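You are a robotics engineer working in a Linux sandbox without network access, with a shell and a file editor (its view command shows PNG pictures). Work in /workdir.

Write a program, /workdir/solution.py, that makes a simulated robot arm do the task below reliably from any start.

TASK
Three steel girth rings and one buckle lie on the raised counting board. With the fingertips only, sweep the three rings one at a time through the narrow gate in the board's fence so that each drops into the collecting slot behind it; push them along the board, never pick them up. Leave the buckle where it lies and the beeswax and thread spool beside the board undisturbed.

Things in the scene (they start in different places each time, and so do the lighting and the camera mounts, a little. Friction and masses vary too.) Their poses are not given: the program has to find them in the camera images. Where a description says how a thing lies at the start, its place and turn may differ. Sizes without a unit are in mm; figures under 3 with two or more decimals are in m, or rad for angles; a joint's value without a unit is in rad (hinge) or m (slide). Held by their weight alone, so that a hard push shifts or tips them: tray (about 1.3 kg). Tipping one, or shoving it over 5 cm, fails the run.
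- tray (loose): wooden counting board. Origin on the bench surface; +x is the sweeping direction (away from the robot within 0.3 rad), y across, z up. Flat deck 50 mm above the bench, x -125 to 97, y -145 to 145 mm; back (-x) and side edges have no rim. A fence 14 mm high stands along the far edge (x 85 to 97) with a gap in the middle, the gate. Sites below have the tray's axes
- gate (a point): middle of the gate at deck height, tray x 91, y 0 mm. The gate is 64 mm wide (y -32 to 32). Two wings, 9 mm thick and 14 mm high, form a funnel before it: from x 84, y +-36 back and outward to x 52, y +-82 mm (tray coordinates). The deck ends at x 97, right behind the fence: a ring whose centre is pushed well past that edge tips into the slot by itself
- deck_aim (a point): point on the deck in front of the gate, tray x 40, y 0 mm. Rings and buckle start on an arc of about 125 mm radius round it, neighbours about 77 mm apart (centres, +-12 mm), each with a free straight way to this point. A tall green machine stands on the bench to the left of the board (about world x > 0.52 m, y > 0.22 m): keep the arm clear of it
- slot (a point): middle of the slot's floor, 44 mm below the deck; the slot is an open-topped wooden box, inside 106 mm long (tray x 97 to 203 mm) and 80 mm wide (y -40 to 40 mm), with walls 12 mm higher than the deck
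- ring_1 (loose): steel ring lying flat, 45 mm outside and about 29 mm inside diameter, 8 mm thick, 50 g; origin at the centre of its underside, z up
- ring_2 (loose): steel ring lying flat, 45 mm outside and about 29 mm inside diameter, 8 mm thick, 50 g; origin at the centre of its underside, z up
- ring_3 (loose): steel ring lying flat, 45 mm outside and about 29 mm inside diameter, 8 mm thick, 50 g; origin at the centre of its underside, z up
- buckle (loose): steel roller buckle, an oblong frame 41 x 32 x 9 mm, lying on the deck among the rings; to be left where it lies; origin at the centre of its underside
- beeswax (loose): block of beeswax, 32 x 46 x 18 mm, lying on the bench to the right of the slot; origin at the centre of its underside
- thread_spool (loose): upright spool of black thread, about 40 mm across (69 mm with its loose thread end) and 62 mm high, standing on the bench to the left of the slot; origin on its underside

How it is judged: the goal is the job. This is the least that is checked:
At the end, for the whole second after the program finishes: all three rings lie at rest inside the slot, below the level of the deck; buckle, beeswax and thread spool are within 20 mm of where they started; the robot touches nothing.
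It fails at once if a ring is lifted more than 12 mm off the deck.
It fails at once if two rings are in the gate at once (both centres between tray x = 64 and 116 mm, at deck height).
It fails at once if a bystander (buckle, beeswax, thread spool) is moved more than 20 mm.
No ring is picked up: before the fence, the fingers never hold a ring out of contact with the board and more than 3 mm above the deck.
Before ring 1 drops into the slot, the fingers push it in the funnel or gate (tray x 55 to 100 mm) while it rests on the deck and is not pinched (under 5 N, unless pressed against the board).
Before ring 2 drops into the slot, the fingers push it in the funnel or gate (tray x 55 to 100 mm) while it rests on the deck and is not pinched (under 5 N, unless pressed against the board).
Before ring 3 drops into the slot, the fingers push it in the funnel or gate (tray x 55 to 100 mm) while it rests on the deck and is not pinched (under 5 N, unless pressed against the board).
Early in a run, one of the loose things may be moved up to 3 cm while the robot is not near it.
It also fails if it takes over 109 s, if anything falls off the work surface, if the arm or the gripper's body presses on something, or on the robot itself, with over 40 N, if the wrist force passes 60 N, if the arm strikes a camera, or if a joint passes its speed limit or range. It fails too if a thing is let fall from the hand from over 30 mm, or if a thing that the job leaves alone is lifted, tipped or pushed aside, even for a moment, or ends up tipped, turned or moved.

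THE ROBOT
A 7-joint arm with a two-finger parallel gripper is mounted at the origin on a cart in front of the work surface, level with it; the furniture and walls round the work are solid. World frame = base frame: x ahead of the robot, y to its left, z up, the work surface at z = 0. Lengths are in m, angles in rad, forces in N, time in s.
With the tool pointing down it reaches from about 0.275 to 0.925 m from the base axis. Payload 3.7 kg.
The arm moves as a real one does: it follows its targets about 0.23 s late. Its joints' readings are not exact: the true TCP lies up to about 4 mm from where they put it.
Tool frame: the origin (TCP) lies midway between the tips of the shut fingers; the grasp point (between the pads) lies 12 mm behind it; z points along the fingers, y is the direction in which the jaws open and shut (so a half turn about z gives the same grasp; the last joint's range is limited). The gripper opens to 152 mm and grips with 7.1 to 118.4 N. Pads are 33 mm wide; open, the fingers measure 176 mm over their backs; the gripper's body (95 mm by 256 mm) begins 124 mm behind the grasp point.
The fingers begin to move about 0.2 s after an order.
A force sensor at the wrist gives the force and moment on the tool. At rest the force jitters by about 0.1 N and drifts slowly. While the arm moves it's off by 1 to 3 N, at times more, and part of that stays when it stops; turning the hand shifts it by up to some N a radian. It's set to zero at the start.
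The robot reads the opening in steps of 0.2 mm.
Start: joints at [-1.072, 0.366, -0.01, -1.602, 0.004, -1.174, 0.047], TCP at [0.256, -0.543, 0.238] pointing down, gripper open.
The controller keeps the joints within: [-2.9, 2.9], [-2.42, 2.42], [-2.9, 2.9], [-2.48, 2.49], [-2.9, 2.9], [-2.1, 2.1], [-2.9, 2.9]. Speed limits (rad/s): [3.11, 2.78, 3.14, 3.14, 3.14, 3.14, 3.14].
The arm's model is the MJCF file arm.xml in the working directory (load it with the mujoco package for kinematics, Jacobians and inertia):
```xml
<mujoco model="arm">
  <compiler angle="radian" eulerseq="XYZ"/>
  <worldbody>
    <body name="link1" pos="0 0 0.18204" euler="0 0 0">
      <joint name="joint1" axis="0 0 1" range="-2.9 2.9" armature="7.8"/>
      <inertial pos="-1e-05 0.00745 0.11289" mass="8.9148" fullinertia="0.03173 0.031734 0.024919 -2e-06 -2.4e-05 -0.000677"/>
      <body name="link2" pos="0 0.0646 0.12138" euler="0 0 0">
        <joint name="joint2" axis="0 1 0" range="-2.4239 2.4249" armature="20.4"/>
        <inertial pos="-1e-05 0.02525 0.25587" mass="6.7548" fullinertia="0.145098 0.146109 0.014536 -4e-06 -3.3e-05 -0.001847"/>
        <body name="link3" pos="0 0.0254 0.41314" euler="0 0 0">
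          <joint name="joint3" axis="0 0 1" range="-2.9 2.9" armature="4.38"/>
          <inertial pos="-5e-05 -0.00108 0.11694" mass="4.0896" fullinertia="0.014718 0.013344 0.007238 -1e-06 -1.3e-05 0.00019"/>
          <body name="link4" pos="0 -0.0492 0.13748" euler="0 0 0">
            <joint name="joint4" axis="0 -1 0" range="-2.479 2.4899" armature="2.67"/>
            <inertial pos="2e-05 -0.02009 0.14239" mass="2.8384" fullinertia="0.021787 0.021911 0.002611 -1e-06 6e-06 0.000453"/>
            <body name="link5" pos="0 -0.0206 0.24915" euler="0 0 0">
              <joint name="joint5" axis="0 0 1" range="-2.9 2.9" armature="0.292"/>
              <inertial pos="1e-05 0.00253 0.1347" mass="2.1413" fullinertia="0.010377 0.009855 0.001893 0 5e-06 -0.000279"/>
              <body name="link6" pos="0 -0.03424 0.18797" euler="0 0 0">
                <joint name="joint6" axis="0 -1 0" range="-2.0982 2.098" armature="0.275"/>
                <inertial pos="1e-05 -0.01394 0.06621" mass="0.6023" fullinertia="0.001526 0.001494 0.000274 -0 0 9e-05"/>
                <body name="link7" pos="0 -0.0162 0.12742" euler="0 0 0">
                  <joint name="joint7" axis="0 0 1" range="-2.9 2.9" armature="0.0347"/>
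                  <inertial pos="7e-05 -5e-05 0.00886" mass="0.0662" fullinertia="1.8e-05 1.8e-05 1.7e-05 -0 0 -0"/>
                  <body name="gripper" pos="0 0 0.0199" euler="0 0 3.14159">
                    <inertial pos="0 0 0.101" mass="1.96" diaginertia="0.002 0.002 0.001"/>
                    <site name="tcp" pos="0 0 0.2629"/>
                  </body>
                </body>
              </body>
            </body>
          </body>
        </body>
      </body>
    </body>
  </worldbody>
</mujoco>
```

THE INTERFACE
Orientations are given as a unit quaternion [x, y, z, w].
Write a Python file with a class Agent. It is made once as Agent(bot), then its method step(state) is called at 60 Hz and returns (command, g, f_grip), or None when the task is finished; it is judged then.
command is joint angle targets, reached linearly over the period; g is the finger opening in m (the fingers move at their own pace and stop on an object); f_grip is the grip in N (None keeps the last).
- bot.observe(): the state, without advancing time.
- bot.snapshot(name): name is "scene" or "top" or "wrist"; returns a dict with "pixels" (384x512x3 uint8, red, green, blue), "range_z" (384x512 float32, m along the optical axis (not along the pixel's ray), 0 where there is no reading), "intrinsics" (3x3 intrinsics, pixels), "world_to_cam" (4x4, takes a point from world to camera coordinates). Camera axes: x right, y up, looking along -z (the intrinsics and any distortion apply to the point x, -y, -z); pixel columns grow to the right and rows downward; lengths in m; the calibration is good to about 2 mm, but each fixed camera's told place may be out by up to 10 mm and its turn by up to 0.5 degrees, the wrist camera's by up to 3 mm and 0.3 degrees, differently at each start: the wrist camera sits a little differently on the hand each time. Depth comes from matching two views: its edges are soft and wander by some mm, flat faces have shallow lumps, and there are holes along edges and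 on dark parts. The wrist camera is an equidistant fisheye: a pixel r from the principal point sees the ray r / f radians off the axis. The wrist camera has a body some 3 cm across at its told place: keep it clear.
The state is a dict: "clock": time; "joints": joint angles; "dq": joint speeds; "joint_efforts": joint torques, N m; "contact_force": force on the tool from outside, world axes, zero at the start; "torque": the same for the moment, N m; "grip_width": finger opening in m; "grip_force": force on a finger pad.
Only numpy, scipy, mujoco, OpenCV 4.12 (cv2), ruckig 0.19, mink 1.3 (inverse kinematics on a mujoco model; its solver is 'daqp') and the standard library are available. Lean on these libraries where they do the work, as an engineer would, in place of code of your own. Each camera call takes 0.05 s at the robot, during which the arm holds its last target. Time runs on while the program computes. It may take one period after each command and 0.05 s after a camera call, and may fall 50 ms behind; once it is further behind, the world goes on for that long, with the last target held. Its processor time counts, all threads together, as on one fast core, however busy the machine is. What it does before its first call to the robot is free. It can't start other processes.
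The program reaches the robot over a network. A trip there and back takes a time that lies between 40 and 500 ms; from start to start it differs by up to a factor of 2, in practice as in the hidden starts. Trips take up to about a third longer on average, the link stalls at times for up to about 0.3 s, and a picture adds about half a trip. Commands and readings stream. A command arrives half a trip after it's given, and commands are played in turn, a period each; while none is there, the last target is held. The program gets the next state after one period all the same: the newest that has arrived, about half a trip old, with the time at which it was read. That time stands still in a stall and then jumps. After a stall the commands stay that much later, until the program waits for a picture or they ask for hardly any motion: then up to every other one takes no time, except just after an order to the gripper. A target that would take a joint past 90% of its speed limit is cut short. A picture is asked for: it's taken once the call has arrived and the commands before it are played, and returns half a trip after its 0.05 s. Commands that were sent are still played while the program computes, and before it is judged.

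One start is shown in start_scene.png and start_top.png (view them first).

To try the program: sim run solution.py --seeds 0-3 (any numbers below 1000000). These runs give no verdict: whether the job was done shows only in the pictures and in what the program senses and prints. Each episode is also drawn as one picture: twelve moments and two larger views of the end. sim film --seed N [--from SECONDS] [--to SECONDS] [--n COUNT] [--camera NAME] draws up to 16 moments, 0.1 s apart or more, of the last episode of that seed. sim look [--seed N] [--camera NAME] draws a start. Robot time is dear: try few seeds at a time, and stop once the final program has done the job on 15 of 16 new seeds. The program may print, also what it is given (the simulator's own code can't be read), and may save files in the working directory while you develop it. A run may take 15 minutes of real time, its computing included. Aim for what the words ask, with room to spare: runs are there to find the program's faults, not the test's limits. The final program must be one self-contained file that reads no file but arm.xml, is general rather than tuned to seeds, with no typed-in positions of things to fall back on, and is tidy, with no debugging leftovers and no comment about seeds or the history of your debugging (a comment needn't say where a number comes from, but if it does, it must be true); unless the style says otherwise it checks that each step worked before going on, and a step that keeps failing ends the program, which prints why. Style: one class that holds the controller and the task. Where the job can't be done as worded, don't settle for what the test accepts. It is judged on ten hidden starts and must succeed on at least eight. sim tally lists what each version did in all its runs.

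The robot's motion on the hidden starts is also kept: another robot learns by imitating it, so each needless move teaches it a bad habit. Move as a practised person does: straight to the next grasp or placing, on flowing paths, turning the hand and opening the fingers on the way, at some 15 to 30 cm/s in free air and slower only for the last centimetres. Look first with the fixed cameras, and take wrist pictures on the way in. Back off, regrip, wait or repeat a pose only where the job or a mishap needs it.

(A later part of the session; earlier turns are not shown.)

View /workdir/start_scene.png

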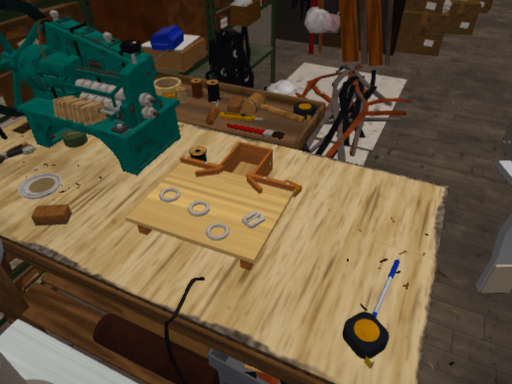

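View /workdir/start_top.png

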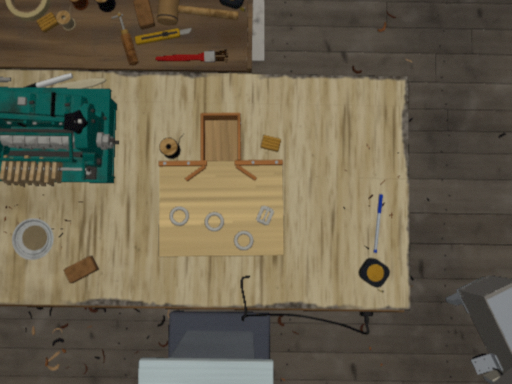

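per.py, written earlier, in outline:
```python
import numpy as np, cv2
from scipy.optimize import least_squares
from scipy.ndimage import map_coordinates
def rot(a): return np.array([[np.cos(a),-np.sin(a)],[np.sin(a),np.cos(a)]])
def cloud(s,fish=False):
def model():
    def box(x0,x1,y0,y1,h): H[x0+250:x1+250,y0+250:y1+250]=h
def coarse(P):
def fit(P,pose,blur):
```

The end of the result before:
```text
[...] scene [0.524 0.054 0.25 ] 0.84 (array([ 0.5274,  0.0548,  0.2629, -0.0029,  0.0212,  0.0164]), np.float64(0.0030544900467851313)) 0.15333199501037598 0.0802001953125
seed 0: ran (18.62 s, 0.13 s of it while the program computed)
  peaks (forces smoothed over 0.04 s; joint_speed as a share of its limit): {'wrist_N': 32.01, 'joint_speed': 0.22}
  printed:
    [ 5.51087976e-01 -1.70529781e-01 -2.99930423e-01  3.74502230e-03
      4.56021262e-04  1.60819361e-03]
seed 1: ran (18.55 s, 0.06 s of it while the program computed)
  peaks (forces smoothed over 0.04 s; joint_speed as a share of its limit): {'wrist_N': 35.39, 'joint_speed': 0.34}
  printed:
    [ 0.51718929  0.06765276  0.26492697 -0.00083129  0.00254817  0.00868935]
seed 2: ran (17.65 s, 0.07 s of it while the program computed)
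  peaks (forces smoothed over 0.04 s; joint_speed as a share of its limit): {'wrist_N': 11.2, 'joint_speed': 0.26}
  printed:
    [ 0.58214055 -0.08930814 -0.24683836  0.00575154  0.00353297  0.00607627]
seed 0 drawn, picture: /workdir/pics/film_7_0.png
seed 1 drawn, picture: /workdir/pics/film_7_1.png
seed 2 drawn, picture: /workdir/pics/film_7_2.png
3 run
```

```bash
cd /workdir; cat > v3.py <<'E'
from per import *
import pickle,glob
np.set_printoptions(precision=4,suppress=True,linewidth=160)
for f in sorted(glob.glob('data/p*')):
    d=pickle.load(open(f,'rb'));L=d['log'];print(f,d['p'])
    for w in d['pics']:
        P=cloud(w,True)[w['range_z']>0]
        C=np.linalg.inv(w['T'])@np.linalg.inv(w['world_to_cam'])
        Q=(P-w['T'][:3,3])@w['T'][:3,:3]
        k=~((abs(Q[:,0])<.03)&(abs(Q[:,1])<.04)&(Q[:,2]<.005))
        print(w['cmd'],w['T'][:3,3],C[:3,3],fit(P[k],d['p'],1.5),w['st']['contact_force'])
    i=np.argmin(L[:,3]);print(L[i-75:i+140:6][:,[0,3,5,6,7,8,9,10,11]])
d=pickle.load(open(sorted(glob.glob('data/p*'))[0],'rb'))
ims=[]
for i in(0,1,4,6):
    w=d['pics'][i];P=cloud(w,True);h=cv2.applyColorMap(np.clip((P[...,2]-.03)/.06*255,0,255).astype('u1'),cv2.COLORMAP_TURBO);h[w['range_z']==0]=0
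    ims.append(np.vstack([w['pixels'][...,::-1],h]))
cv2.imwrite('pics/a.png',np.hstack(ims))
print(d['log'][:200:8,[0,1,2,3,5,6,7,8,9,10,11]])
E
python v3.py
```

View /workdir/pics/a.png

View /workdir/pics/film_7_1.png

```text
data/p0.517.pkl [ 0.5172  0.0677  0.2649 -0.0008  0.0025  0.0087]
[0.411  0.0389 0.13   0.2649] [0.4089 0.0359 0.131 ] [ 0.0703 -0.0147 -0.2455] (array([0.5245, 0.0527, 0.262 , 0.0023, 0.0008, 0.0015]), np.float64(0.0007257900783473603)) [ 0.713   2.2423 -0.0824]
[0.411  0.0389 0.13   0.2649] [0.4111 0.0387 0.13  ] [ 0.0749 -0.0205 -0.2435] (array([0.5246, 0.0535, 0.2607, 0.0023, 0.0018, 0.0017]), np.float64(0.0007595274673044203)) [ 0.2513  2.2362 -0.4515]
[0.5365 0.0729 0.09   0.2649] [0.5366 0.0728 0.0901] [ 0.0748 -0.0205 -0.2437] (array([0.5246, 0.0536, 0.2627, 0.0016, 0.0086, 0.0065]), np.float64(0.0011995989201797012)) [ 0.2198  1.781  -0.0792]
[0.5365 0.0729 0.062  0.2649] [0.5365 0.0732 0.062 ] [ 0.0749 -0.0205 -0.2436] (array([0.5246, 0.0537, 0.2613, 0.0014, 0.0093, 0.0076]), np.float64(0.0012440072313812806)) [0.3724 1.9361 0.4001]
[0.5365 0.0729 0.0486 0.2649] [0.5365 0.0726 0.0503] [ 0.0749 -0.0205 -0.2435] (array([0.525 , 0.0539, 0.2612, 0.0014, 0.0091, 0.0079]), np.float64(0.0013033040452246104)) [-6.5497  2.9889 34.9375]
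[0.5365 0.0729 0.0546 0.2649] [0.5364 0.0725 0.0503] [ 0.0749 -0.0205 -0.2435] (array([0.5249, 0.0539, 0.2607, 0.0014, 0.0089, 0.0083]), np.float64(0.0013320997186832741)) [-0.0174  3.5988 27.8367]
[0.5365 0.0729 0.1046 0.2649] [0.5364 0.0733 0.1047] [ 0.0749 -0.0202 -0.2426] (array([0.5247, 0.0537, 0.2621, 0.0016, 0.0085, 0.0058]), np.float64(0.001140399936510749)) [0.3772 1.9198 0.2867]
[[10.7417  0.0536  0.5365  0.0726  0.0554  0.855   1.6356  0.1182  0.0261]
 [10.8417  0.0532  0.5365  0.0725  0.055   0.6808  1.7655  0.2727  0.0261]
 [10.9417  0.0528  0.5365  0.0726  0.0546  0.8055  1.8633  0.3295  0.0261]
 [11.05    0.0524  0.5365  0.0726  0.0542  0.6889  1.8984  0.1592  0.0261]
 [11.15    0.052   0.5364  0.0725  0.0538  0.823   1.7121 -0.2644  0.0261]
 [11.25    0.0516  0.5364  0.0725  0.0534  0.7006  1.6038  0.0859  0.0261]
 [11.35    0.0512  0.5365  0.0726  0.053   0.8355  1.7205 -0.0721  0.0261]
 [11.4417  0.0508  0.5364  0.0726  0.0526  0.685   1.2108 -0.0067  0.0261]
 [11.55    0.0504  0.5365  0.0726  0.0522  0.8271  1.5135  0.3037  0.0261]
 [11.65    0.05    0.5365  0.0726  0.0518  0.6969  1.3883  0.0691  0.0261]
 [11.75    0.0496  0.5364  0.0726  0.0514  0.7077  1.6223 -0.0638  0.0261]
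 [11.8417  0.0492  0.5365  0.0726  0.051   0.3962  1.1089  0.2189  0.0261]
 [11.95    0.0488  0.5365  0.0725  0.0506  0.5705  1.2254  0.0934  0.0261]
 [12.05    0.0486  0.5365  0.0726  0.0504 -1.2938  1.9077 11.027   0.0261]
 [12.1417  0.0486  0.5365  0.0725  0.0504 -1.3883  1.9299 11.1704  0.0261]
 [12.25    0.0486  0.5365  0.0726  0.0504 -2.987   1.872  12.8264  0.0261]
 [12.35    0.0486  0.5365  0.0726  0.0504 -3.1037  1.6833 13.2192  0.0261]
 [12.4333  0.0486  0.5365  0.0725  0.0503 -4.6856  2.1031 23.0049  0.0259]
 [12.55    0.0486  0.5364  0.0726  0.0503 -6.4249  3.0544 34.9211  0.0259]
 [12.6417  0.0486  0.5365  0.0726  0.0503 -6.5507  3.0288 34.93    0.0259]
 [12.75    0.0486  0.5365  0.0725  0.0503 -6.5255  3.0132 34.8732  0.0259]
 [13.1917  0.0486  0.5364  0.0725  0.0503 -6.4498  3.0532 34.7765  0.0259]
 [13.2917  0.0486  0.5365  0.0725  0.0503 -6.5198  3.1035 35.007   0.0259]
 [13.3917  0.0488  0.5364  0.0725  0.0503 -6.4228  3.105  34.9122  0.0259]
 [13.4833  0.0491  0.5364  0.0726  0.0503 -6.4163  2.9526 34.9061  0.0259]
 [13.5917  0.0495  0.5365  0.0725  0.0503 -6.2707  2.9832 35.1084  0.0259]
 [13.6917  0.0501  0.5365  0.0726  0.0503 -6.3862  3.1025 34.9687  0.0259]
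 [13.7917  0.0508  0.5364  0.0725  0.0503 -6.3432  3.1941 34.795   0.0259]
 [13.8917  0.0515  0.5365  0.0725  0.0503 -6.34    3.0818 34.8015  0.0259]
 [13.9917  0.0523  0.5364  0.0726  0.0503 -6.2353  3.0526 34.9278  0.0259]
 [14.0917  0.053   0.5365  0.0725  0.0503 -6.5386  3.0272 35.0435  0.0259]
 [14.1917  0.0536  0.5365  0.0725  0.0503 -6.5012  3.0848 35.048   0.0259]
 [14.2833  0.0541  0.5365  0.0725  0.0503 -6.3909  3.1882 34.9705  0.0259]
 [14.3917  0.0544  0.5364  0.0725  0.0503 -6.3371  3.0924 34.7986  0.0259]
 [14.4833  0.0545  0.5365  0.0726  0.0503 -6.541   3.1836 34.8092  0.0259]
 [14.5833  0.0546  0.5364  0.0725  0.0503 -4.3249  3.2206 32.3061  0.0259]]
data/p0.551.pkl [ 0.5511 -0.1705 -0.2999  0.0037  0.0005  0.0016]
[ 0.446  -0.138   0.13   -0.2999] [ 0.4454 -0.1395  0.131 ] [ 0.0743 -0.0166 -0.246 ] (array([ 0.5464, -0.1735, -0.2956,  0.002 ,  0.0018,  0.0046]), np.float64(0.0007767546242099452)) [-1.6423 -0.4289 -0.37  ]
[ 0.446  -0.138   0.13   -0.2999] [ 0.4459 -0.1382  0.13  ] [ 0.0748 -0.0206 -0.2435] (array([ 0.5463, -0.1733, -0.2993,  0.0019,  0.0013,  0.0044]), np.float64(0.0007534712238414371)) [-1.6663 -0.4232  0.03  ]
[ 0.5702 -0.1764  0.09   -0.2999] [ 0.5702 -0.1767  0.0901] [ 0.0748 -0.0205 -0.2437] (array([ 0.5461, -0.1729, -0.2977,  0.0014,  0.0032,  0.0046]), np.float64(0.0008078442333879672)) [-1.3068 -0.0319 -0.0958]
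[ 0.5702 -0.1764  0.062  -0.2999] [ 0.5701 -0.1762  0.0615] [ 0.0749 -0.0205 -0.2445] (array([ 0.5459, -0.1733, -0.2953,  0.0013,  0.0037,  0.0047]), np.float64(0.0007694874929623485)) [-1.3428 -0.1713  0.0046]
[ 0.5702 -0.1764  0.0484 -0.2999] [ 0.57   -0.1769  0.0503] [ 0.0749 -0.0205 -0.2435] (array([ 0.5459, -0.1731, -0.2974,  0.0014,  0.0032,  0.0046]), np.float64(0.0007762307295388141)) [-6.6477  3.9765 31.1649]
[ 0.5702 -0.1764  0.0544 -0.2999] [ 0.57   -0.1769  0.0503] [ 0.0749 -0.0205 -0.2435] (array([ 0.546 , -0.1731, -0.2974,  0.0014,  0.0032,  0.0047]), np.float64(0.0007782096634293865)) [-2.9697  2.3736 26.9831]
[ 0.5702 -0.1764  0.1044 -0.2999] [ 0.5703 -0.1761  0.1044] [ 0.0749 -0.0204 -0.2426] (array([ 0.5462, -0.1728, -0.2975,  0.0015,  0.0026,  0.005 ]), np.float64(0.0008194449639458256)) [-1.6557 -0.0742 -0.2994]
[[10.8583  0.0534  0.57   -0.1769  0.0553 -1.5773 -0.1791  0.4087  0.0261]
 [10.95    0.053   0.57   -0.1769  0.055  -1.393  -0.1273  0.0858  0.0261]
 [11.0583  0.0526  0.57   -0.1769  0.0545 -1.3077 -0.262   0.0063  0.0261]
 [11.1583  0.0522  0.57   -0.1769  0.0541 -1.9319 -0.1017 -0.2456  0.0261]
 [11.2583  0.0518  0.57   -0.1769  0.0537 -1.9213 -0.5123 -0.1246  0.0261]
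 [11.3417  0.0514  0.57   -0.1769  0.0534 -1.9203 -0.0941 -0.3861  0.0261]
 [11.4583  0.051   0.57   -0.1769  0.0529 -1.4689 -0.3391 -0.27    0.0261]
 [11.5583  0.0506  0.57   -0.1769  0.0525 -1.7963 -0.1939 -0.0195  0.0261]
 [11.6583  0.0502  0.57   -0.1769  0.0521 -1.6273 -0.2314  0.2039  0.0261]
 [11.75    0.0498  0.57   -0.1769  0.0518 -1.3923 -0.5044 -0.0096  0.0261]
 [11.8583  0.0494  0.57   -0.1769  0.0514 -1.4804 -0.1544  0.0128  0.0261]
 [11.9583  0.049   0.57   -0.1769  0.0509 -0.9128 -0.1741 -0.2399  0.0261]
 [12.05    0.0486  0.57   -0.1769  0.0506 -1.4346 -0.2122 -0.4171  0.0261]
 [12.1583  0.0484  0.57   -0.1769  0.0504 -2.6132  1.0852  9.2263  0.0261]
 [12.2417  0.0484  0.57   -0.1769  0.0504 -2.5445  0.9599  9.0709  0.0261]
 [12.35    0.0484  0.57   -0.1769  0.0504 -4.1871  1.5813 10.5975  0.0261]
 [12.4583  0.0484  0.57   -0.1769  0.0504 -4.4843  1.6964 10.8647  0.0261]
 [12.55    0.0484  0.57   -0.1769  0.0503 -6.8013  4.0235 31.4462  0.0261]
 [12.6583  0.0484  0.57   -0.1769  0.0503 -6.5786  4.1599 31.4315  0.0261]
 [12.7583  0.0484  0.57   -0.1769  0.0503 -6.7662  3.9715 31.2861  0.0261]
 [12.8417  0.0484  0.57   -0.1769  0.0503 -6.7369  4.0194 31.2783  0.0261]
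 [13.2917  0.0484  0.57   -0.1769  0.0503 -6.8576  4.0945 31.2325  0.0261]
 [13.3917  0.0484  0.57   -0.1769  0.0503 -6.6227  4.0061 31.2556  0.0261]
 [13.4833  0.0486  0.57   -0.1769  0.0503 -6.8546  4.1289 31.1372  0.0261]
 [13.5833  0.0489  0.57   -0.1769  0.0503 -6.8004  4.1209 31.2876  0.0261]
 [13.6917  0.0493  0.57   -0.1769  0.0503 -6.6871  4.1638 31.3349  0.0261]
 [13.7917  0.0499  0.57   -0.1769  0.0503 -6.9189  3.9972 31.1376  0.0261]
 [13.8833  0.0506  0.57   -0.1769  0.0503 -6.6982  3.9856 31.0219  0.0261]
 [13.9917  0.0513  0.57   -0.1769  0.0503 -6.7651  3.9314 31.2828  0.0261]
 [14.0917  0.0521  0.57   -0.1769  0.0503 -6.8095  3.9733 31.0801  0.0261]
 [14.1833  0.0528  0.57   -0.1769  0.0503 -6.7355  4.0113 31.2376  0.0261]
 [14.2917  0.0534  0.57   -0.1769  0.0503 -6.775   4.1841 31.117   0.0261]
 [14.3917  0.0539  0.57   -0.1769  0.0503 -6.8648  4.0958 31.1801  0.0261]
 [14.4917  0.0542  0.57   -0.1769  0.0503 -6.7713  4.0572 31.1713  0.0261]
 [14.5833  0.0543  0.57   -0.1769  0.0503 -6.7516  4.1698 31.06    0.0261]
 [14.6917  0.0544  0.57   -0.1769  0.0503 -4.8374  3.2833 29.285   0.0261]]
data/p0.582.pkl [ 0.5821 -0.0893 -0.2468  0.0058  0.0035  0.0061]
[ 0.4755 -0.0624  0.13   -0.2468] [ 0.473  -0.0645  0.1308] [ 0.0731 -0.0164 -0.245 ] (array([ 0.5732, -0.0962, -0.2586,  0.0008,  0.0015, -0.0014]), np.float64(0.0007584170712573203)) [ 0.287   0.2216 -0.3472]
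[ 0.4755 -0.0624  0.13   -0.2468] [ 0.4755 -0.0626  0.13  ] [ 0.0749 -0.0205 -0.2435] (array([ 0.5731, -0.0965, -0.2586,  0.0008,  0.0014, -0.0012]), np.float64(0.0007406640133152537)) [0.052  0.1684 0.5809]
[ 0.6015 -0.0942  0.09   -0.2468] [ 0.6016 -0.0944  0.0901] [ 0.0748 -0.0205 -0.2437] (array([ 0.573 , -0.096 , -0.2551,  0.0002,  0.0044, -0.0015]), np.float64(0.0007660643476981163)) [0.2922 0.1421 0.1834]
[ 0.6015 -0.0942  0.062  -0.2468] [ 0.6015 -0.0939  0.0618] [ 0.0749 -0.0205 -0.2442] (array([ 0.5731, -0.0958, -0.2544,  0.0001,  0.0051, -0.0018]), np.float64(0.0007760367266558127)) [ 0.073   0.2014 -0.2297]
[ 0.6015 -0.0942  0.0489 -0.2468] [ 0.6014 -0.0947  0.0504] [ 0.0749 -0.0205 -0.2435] (array([ 0.5729, -0.0957, -0.2553,  0.0001,  0.0048, -0.0019]), np.float64(0.0008252114509744411)) [-3.2977  1.198  10.8748]
[ 0.6015 -0.0942  0.0549 -0.2468] [ 0.6014 -0.0946  0.0504] [ 0.0749 -0.0205 -0.2435] (array([ 0.573 , -0.0955, -0.256 ,  0.0002,  0.0045, -0.0015]), np.float64(0.0008214479918511944)) [-1.1418  0.6267  8.8533]
[ 0.6015 -0.0942  0.1049 -0.2468] [ 0.6013 -0.0946  0.1047] [ 0.0749 -0.0205 -0.2429] (array([ 0.5731, -0.0959, -0.2552,  0.0002,  0.0046, -0.0012]), np.float64(0.000789852918592307)) [ 0.2001  0.2783 -0.1261]
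[[10.2167  0.0539  0.6016 -0.094   0.0553  0.0616  0.0252 -0.0192  0.0261]
 [10.3167  0.0535  0.6016 -0.0939  0.0549  0.2394  0.0278 -0.4375  0.0261]
 [10.4167  0.0531  0.6016 -0.094   0.0545 -0.0988  0.0689  0.0579  0.0261]
 [10.5083  0.0527  0.6016 -0.094   0.0541  0.0385  0.0633 -0.067   0.0261]
 [10.6083  0.0523  0.6016 -0.0939  0.0537  0.0576 -0.1704 -0.2098  0.0261]
 [10.7167  0.0519  0.6016 -0.094   0.0533  0.4068  0.4896 -0.0503  0.0261]
 [10.8083  0.0515  0.6016 -0.094   0.0529  0.2381  0.2421  0.0564  0.0261]
 [10.9167  0.0511  0.6016 -0.0939  0.0525  0.116  -0.191   0.1588  0.0261]
 [11.0167  0.0507  0.6016 -0.094   0.0521  0.0496 -0.2664  0.0824  0.0261]
 [11.1083  0.0503  0.6016 -0.094   0.0517  0.0148  0.0217  0.3022  0.0261]
 [11.2167  0.0499  0.6016 -0.0939  0.0513  0.0889  0.2307  0.3071  0.0261]
 [11.3167  0.0495  0.6015 -0.094   0.0509 -0.0071  0.4893  0.518   0.0261]
 [11.4167  0.0491  0.6014 -0.0946  0.0506  0.1488 -0.0596  0.3709  0.0261]
 [11.5167  0.0489  0.6014 -0.0947  0.0504 -1.4313  0.784   9.0502  0.0261]
 [11.6167  0.0489  0.6014 -0.0947  0.0504 -1.4737  0.9229  9.1236  0.0261]
 [11.7083  0.0489  0.6014 -0.0947  0.0504 -2.8229  1.13   10.7515  0.0261]
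 [11.8167  0.0489  0.6014 -0.0947  0.0504 -3.3049  1.162  10.9514  0.0261]
 [11.9167  0.0489  0.6014 -0.0947  0.0504 -3.4775  1.3457 11.0236  0.0261]
 [12.0167  0.0489  0.6014 -0.0946  0.0504 -3.3165  1.2393 10.7944  0.0261]
 [12.1167  0.0489  0.6014 -0.0946  0.0504 -3.2115  1.2794 10.8861  0.0261]
 [12.2167  0.0489  0.6014 -0.0946  0.0504 -3.2202  1.2026 11.0169  0.0261]
 [12.5417  0.0489  0.6014 -0.0947  0.0504 -3.3413  1.2568 10.9683  0.0261]
 [12.65    0.0489  0.6014 -0.0946  0.0504 -3.3198  1.1724 10.8255  0.0261]
 [12.75    0.049   0.6014 -0.0946  0.0504 -3.2331  1.2417 10.8109  0.0261]
 [12.85    0.0493  0.6014 -0.0946  0.0504 -3.3499  1.1944 10.9577  0.0261]
 [12.95    0.0498  0.6014 -0.0947  0.0504 -3.1726  1.0623 10.9101  0.0261]
 [13.0417  0.0504  0.6014 -0.0947  0.0504 -3.2205  1.2017 10.9053  0.0261]
 [13.15    0.0511  0.6014 -0.0947  0.0504 -3.1717  1.239  10.8829  0.0261]
 [13.2417  0.0518  0.6014 -0.0947  0.0504 -3.453   1.168  10.7584  0.0261]
 [13.3417  0.0526  0.6014 -0.0946  0.0504 -3.236   1.0781 10.9712  0.0261]
 [13.45    0.0533  0.6014 -0.0947  0.0504 -3.4391  1.1094 10.8556  0.0261]
 [13.55    0.0539  0.6014 -0.0946  0.0504 -3.2606  1.1191 10.732   0.0261]
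 [13.65    0.0543  0.6014 -0.0947  0.0504 -3.2857  1.2329 10.9636  0.0261]
 [13.75    0.0546  0.6014 -0.0946  0.0504 -3.3243  1.3118 11.0734  0.0261]
 [13.85    0.0548  0.6014 -0.0947  0.0504 -3.4022  1.0467 10.9913  0.0261]
 [13.95    0.0549  0.6014 -0.0946  0.0504 -3.3037  1.1777 10.7977  0.0261]]
[[ 0.      0.2559 -0.5422  0.2378  0.2559 -0.5422  0.2378  0.      0.      0.      0.1525]
 [ 0.4417  0.2561 -0.5413  0.2376  0.2559 -0.5422  0.2378 -0.0468 -0.1002 -0.0326  0.1525]
 [ 0.5667  0.2575 -0.5361  0.2366  0.2559 -0.5422  0.2378  0.0491  0.0564  0.0311  0.1525]
 [ 0.7     0.2609 -0.5234  0.2343  0.2566 -0.542   0.2377  0.2615  0.1861 -0.551   0.1525]
 [ 0.825   0.2667 -0.5015  0.2302  0.2585 -0.5415  0.2375 -0.2627  0.3275 -0.357   0.1334]
 [ 0.975   0.2751 -0.4701  0.2244  0.2578 -0.5384  0.2363  0.969  -0.5466 -0.0811  0.1002]
 [ 1.1     0.2859 -0.4297  0.2169  0.2569 -0.5284  0.2343 -1.5288 -1.0754 -0.1948  0.0719]
 [ 1.2417  0.2988 -0.3815  0.208   0.2629 -0.507   0.2309 -0.3931 -0.7895 -0.3033  0.0399]
 [ 1.375   0.3132 -0.3274  0.1979  0.2712 -0.4793  0.2261  0.7928  0.0097  0.8965  0.0269]
 [ 1.5     0.3286 -0.2699  0.1873  0.281  -0.4456  0.2199 -0.1233 -0.763  -0.2908  0.0261]
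 [ 1.6417  0.3441 -0.2116  0.1764  0.2946 -0.3983  0.2114 -1.4138  2.1347 -0.7487  0.0261]
 [ 1.775   0.3592 -0.1551  0.166   0.3094 -0.3471  0.2022 -1.1028  0.7152 -0.0501  0.0261]
 [ 1.9083  0.3732 -0.103   0.1563  0.3252 -0.2916  0.1921  1.2678  1.5577  1.5607  0.0261]
 [ 2.0333  0.3853 -0.0575  0.1479  0.3403 -0.238   0.1823  0.286   1.8534 -0.1088  0.0261]
 [ 2.1583  0.3952 -0.0203  0.141   0.355  -0.1848  0.1724  2.162   2.768  -1.1637  0.0261]
 [ 2.3083  0.4027  0.0075  0.1358  0.3713 -0.125   0.1621  2.289   1.8476  0.4564  0.0261]
 [ 2.4417  0.4075  0.0258  0.1324  0.3846 -0.0778  0.1563 -0.0785  1.2158  0.4121  0.0261]
 [ 2.575   0.4101  0.0355  0.1306  0.3946 -0.0378  0.1491  1.2074  4.0368 -0.5571  0.0261]
 [ 2.7083  0.411   0.0386  0.13    0.3988 -0.0067  0.1417  1.1493  1.2207  0.4113  0.0261]
 [ 3.1667  0.411   0.0389  0.13    0.4092  0.0364  0.1308  0.5617  1.9344 -0.0966  0.0261]
 [ 3.3167  0.411   0.0389  0.13    0.4102  0.038   0.1302  0.2765  1.731  -0.1061  0.0261]
 [ 3.4417  0.411   0.0389  0.13    0.4106  0.0385  0.1301  0.2562  1.6614  0.3134  0.0261]
 [ 3.575   0.411   0.0389  0.13    0.4109  0.0388  0.13    0.6519  1.8    -0.0333  0.0261]
 [ 3.7167  0.411   0.0389  0.13    0.4109  0.039   0.13    0.4469  1.7718 -0.184   0.0261]
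 [ 3.8333  0.411   0.0389  0.13    0.4111  0.0387  0.13    0.3632  2.1517 -0.4763  0.0261]]
```

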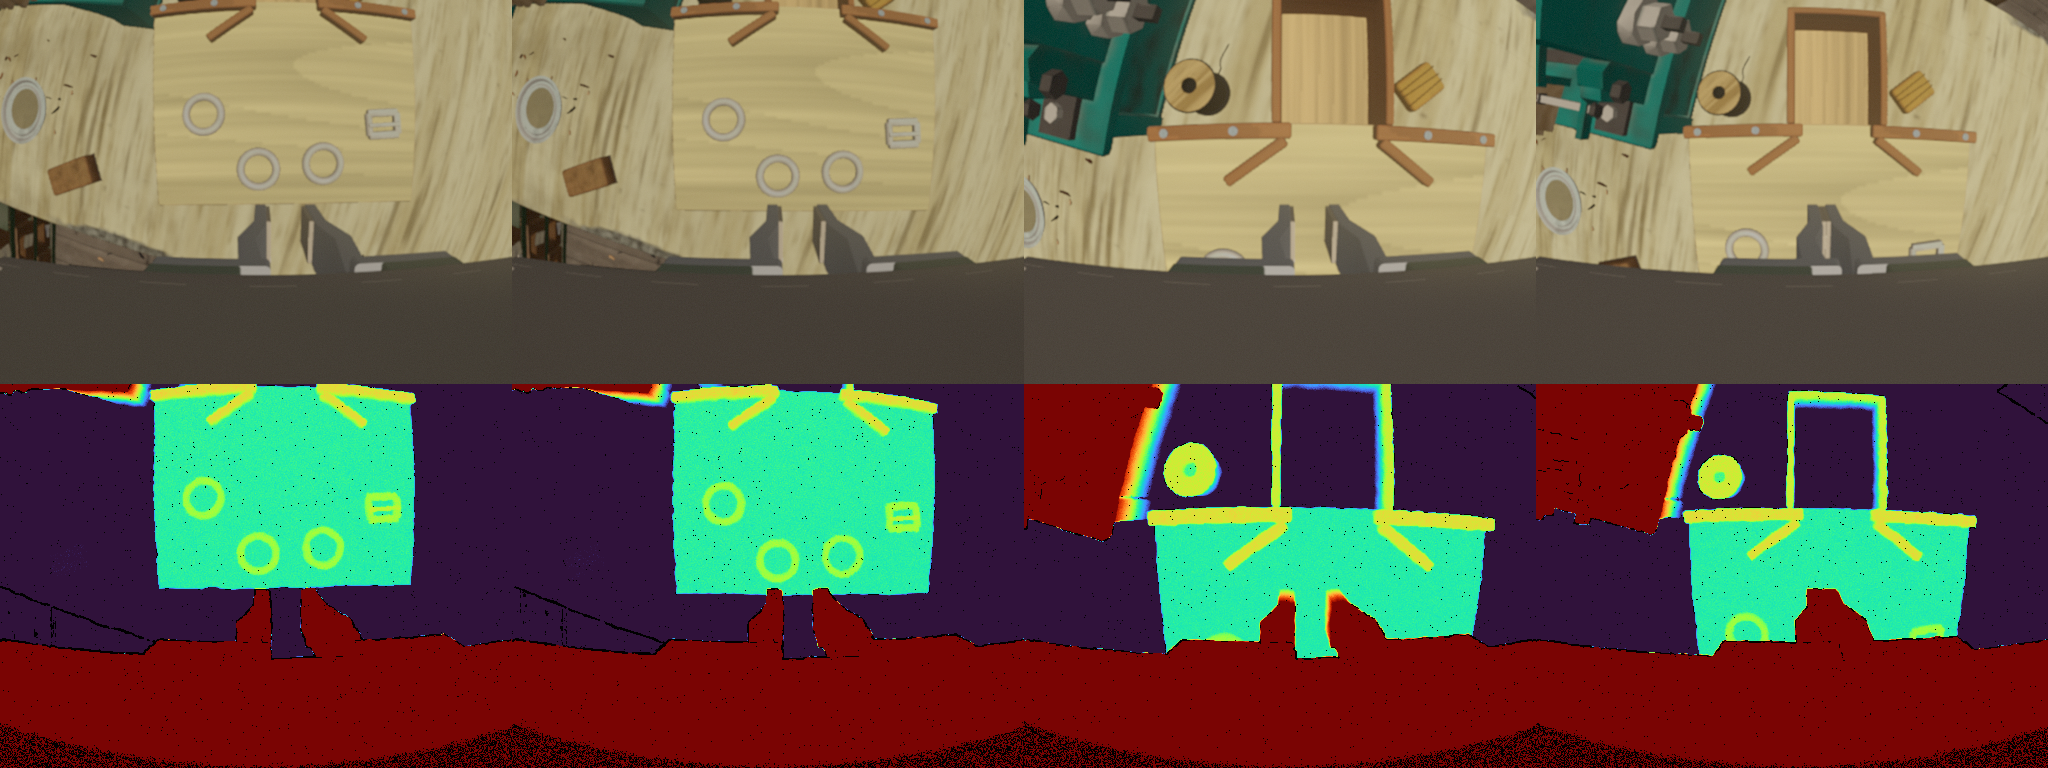

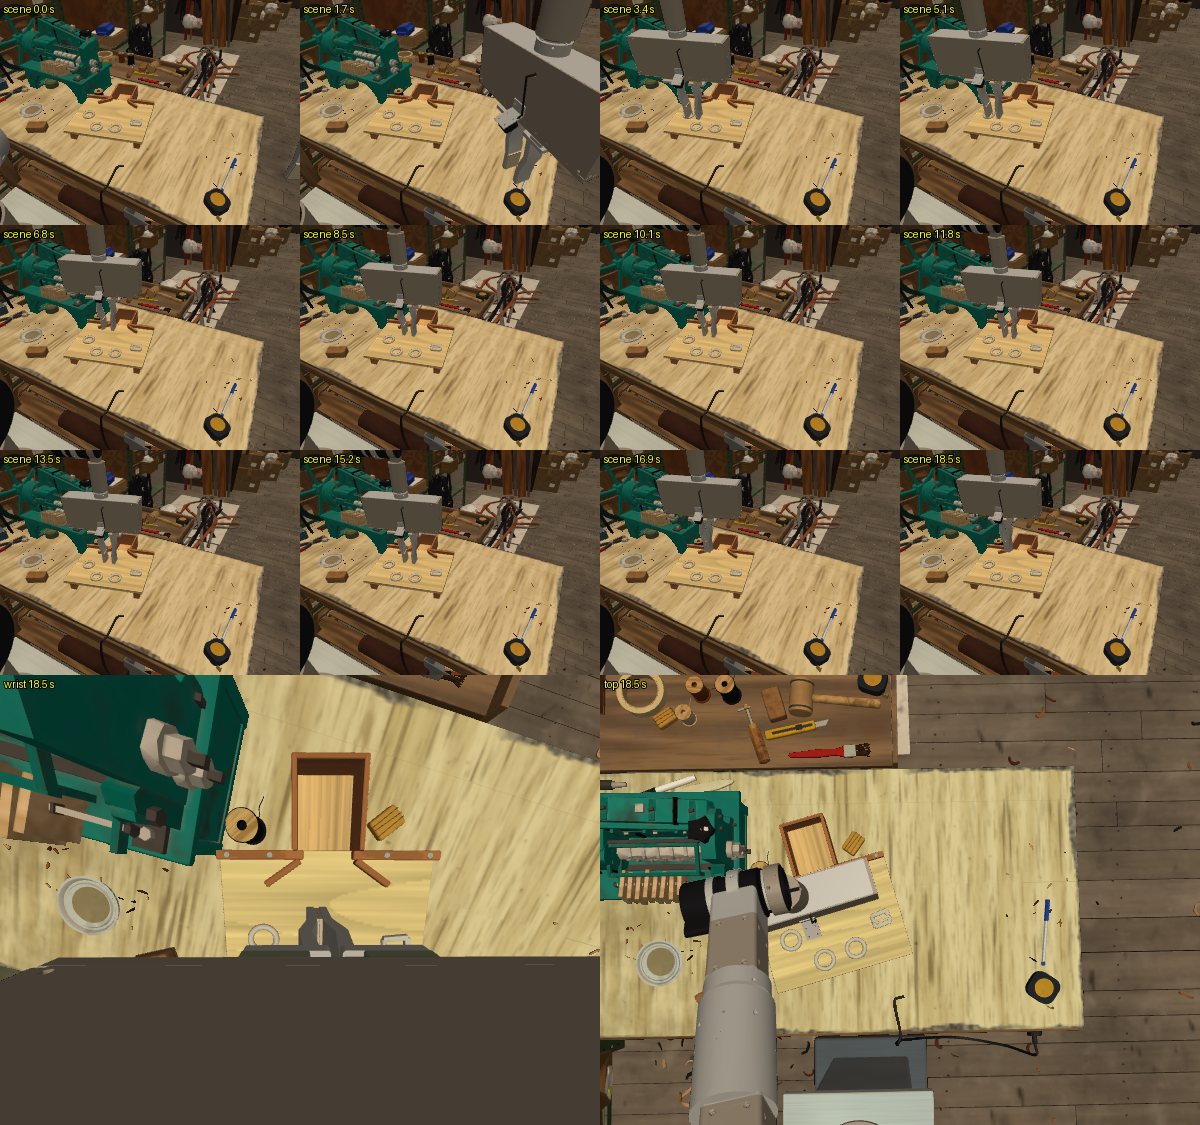

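```bash
cd /workdir; cat > v4.py <<'E'
from per import *
import pickle,glob
np.set_printoptions(precision=2,suppress=True,linewidth=160)
rows=[]
for f in sorted(glob.glob('data/p*')):
    d=pickle.load(open(f,'rb'));print(f)
    for i in (1,2,4):
        w=d['pics'][i];P=cloud(w,True)[w['range_z']>0]
        Q=(P-w['T'][:3,3])@w['T'][:3,:3]*1000
        L=(P[:,:2]-d['p'][:2])@rot(d['p'][2])
        k=(L[:,0]>-.02)&(L[:,0]<.04)&(abs(L[:,1])<.12)&(abs(P[:,2]-.05)<.005)&((i==1)|(abs(L[:,1])>.05))
        A=np.c_[np.ones(k.sum()),L[k]-[.02,0]];c=np.linalg.lstsq(A,P[k,2]*1000,rcond=None)[0]
        print('deck',c,'tcp',w['T'][2,3]*1000)
        if i==1:
            F=Q[(abs(Q[:,0])<50)&(abs(Q[:,1])<70)&(Q[:,2]<20)&(Q[:,2]>-130)]
            im=np.full((600,1200,3),255,'u1')
            for g in range(-120,30,10):cv2.line(im,(0,520+g*4),(1200,520+g*4),(200,200,200) if g else (0,0,255))
            for g in range(-70,80,10):
                for o in(300,900):cv2.line(im,(o+g*4,0),(o+g*4,600),(200,200,200) if g else (0,0,255))
            for x,y,z in F:
                cv2.circle(im,(int(300+x*4),int(520+z*4)),1,(255,0,0) if y>0 else (0,130,0));cv2.circle(im,(int(900+y*4),int(520+z*4)),1,(0,0,0))
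            rows.append(im)
            for s in(1,-1):
                G=F[(F[:,1]*s>0)];print(s,'zmax',np.sort(G[:,2])[-6:],'n',(G[:,2]>-12).sum(),G[G[:,2]>-12].mean(0))
cv2.imwrite('pics/a.png',np.vstack(rows))
cv2.imwrite('pics/b.png',np.hstack([cv2.resize(d['pics'][i]['pixels'][180:290,220:370,::-1],None,fx=6,fy=6,interpolation=cv2.INTER_CUBIC) for i in(1,6)]))
E
python v4.py; sim film --seed 0 --from 10 --to 14 --n 2 --camera scene
```

View /workdir/pics/a.png

View /workdir/pics/b.png

```text
data/p0.517.pkl
deck [51.9  -0.04  1.11] tcp 130.03146007531075
1 zmax [12.63 12.78 18.07 18.24 19.37 19.41] n 95 [ 0.57 15.73 -1.7 ]
-1 zmax [ 9.   13.14 15.86 16.12 16.5  16.63] n 55 [  8.74 -19.73  -3.12]
deck [51.51 -0.49  0.5 ] tcp 90.10689636502872
deck [51.39 -1.16  0.14] tcp 50.29372185562608
data/p0.551.pkl
deck [51.52  1.    3.83] tcp 129.98537566872898
1 zmax [11.07 13.67 14.21 14.66 16.41 16.67] n 116 [ 3.02 18.4  -2.37]
-1 zmax [12.92 13.36 16.13 16.48 17.6  19.25] n 58 [ 11.7  -19.06  -1.  ]
deck [51.17  0.45  3.25] tcp 90.09555902411421
deck [51.17 -0.09  3.52] tcp 50.32953764170173
data/p0.582.pkl
deck [50.46  2.8  -1.9 ] tcp 130.02041309124286
1 zmax [15.16 16.46 17.17 18.03 18.15 18.9 ] n 128 [ 2.57 18.98 -2.04]
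-1 zmax [ 6.83  7.61  9.24  9.98 10.17 19.24] n 57 [  9.14 -16.99  -3.25]
deck [49.98  3.1  -2.31] tcp 90.14537248185978
deck [49.97  2.21 -2.58] tcp 50.407960069877575
picture: /workdir/pics/part_0_0.png
```

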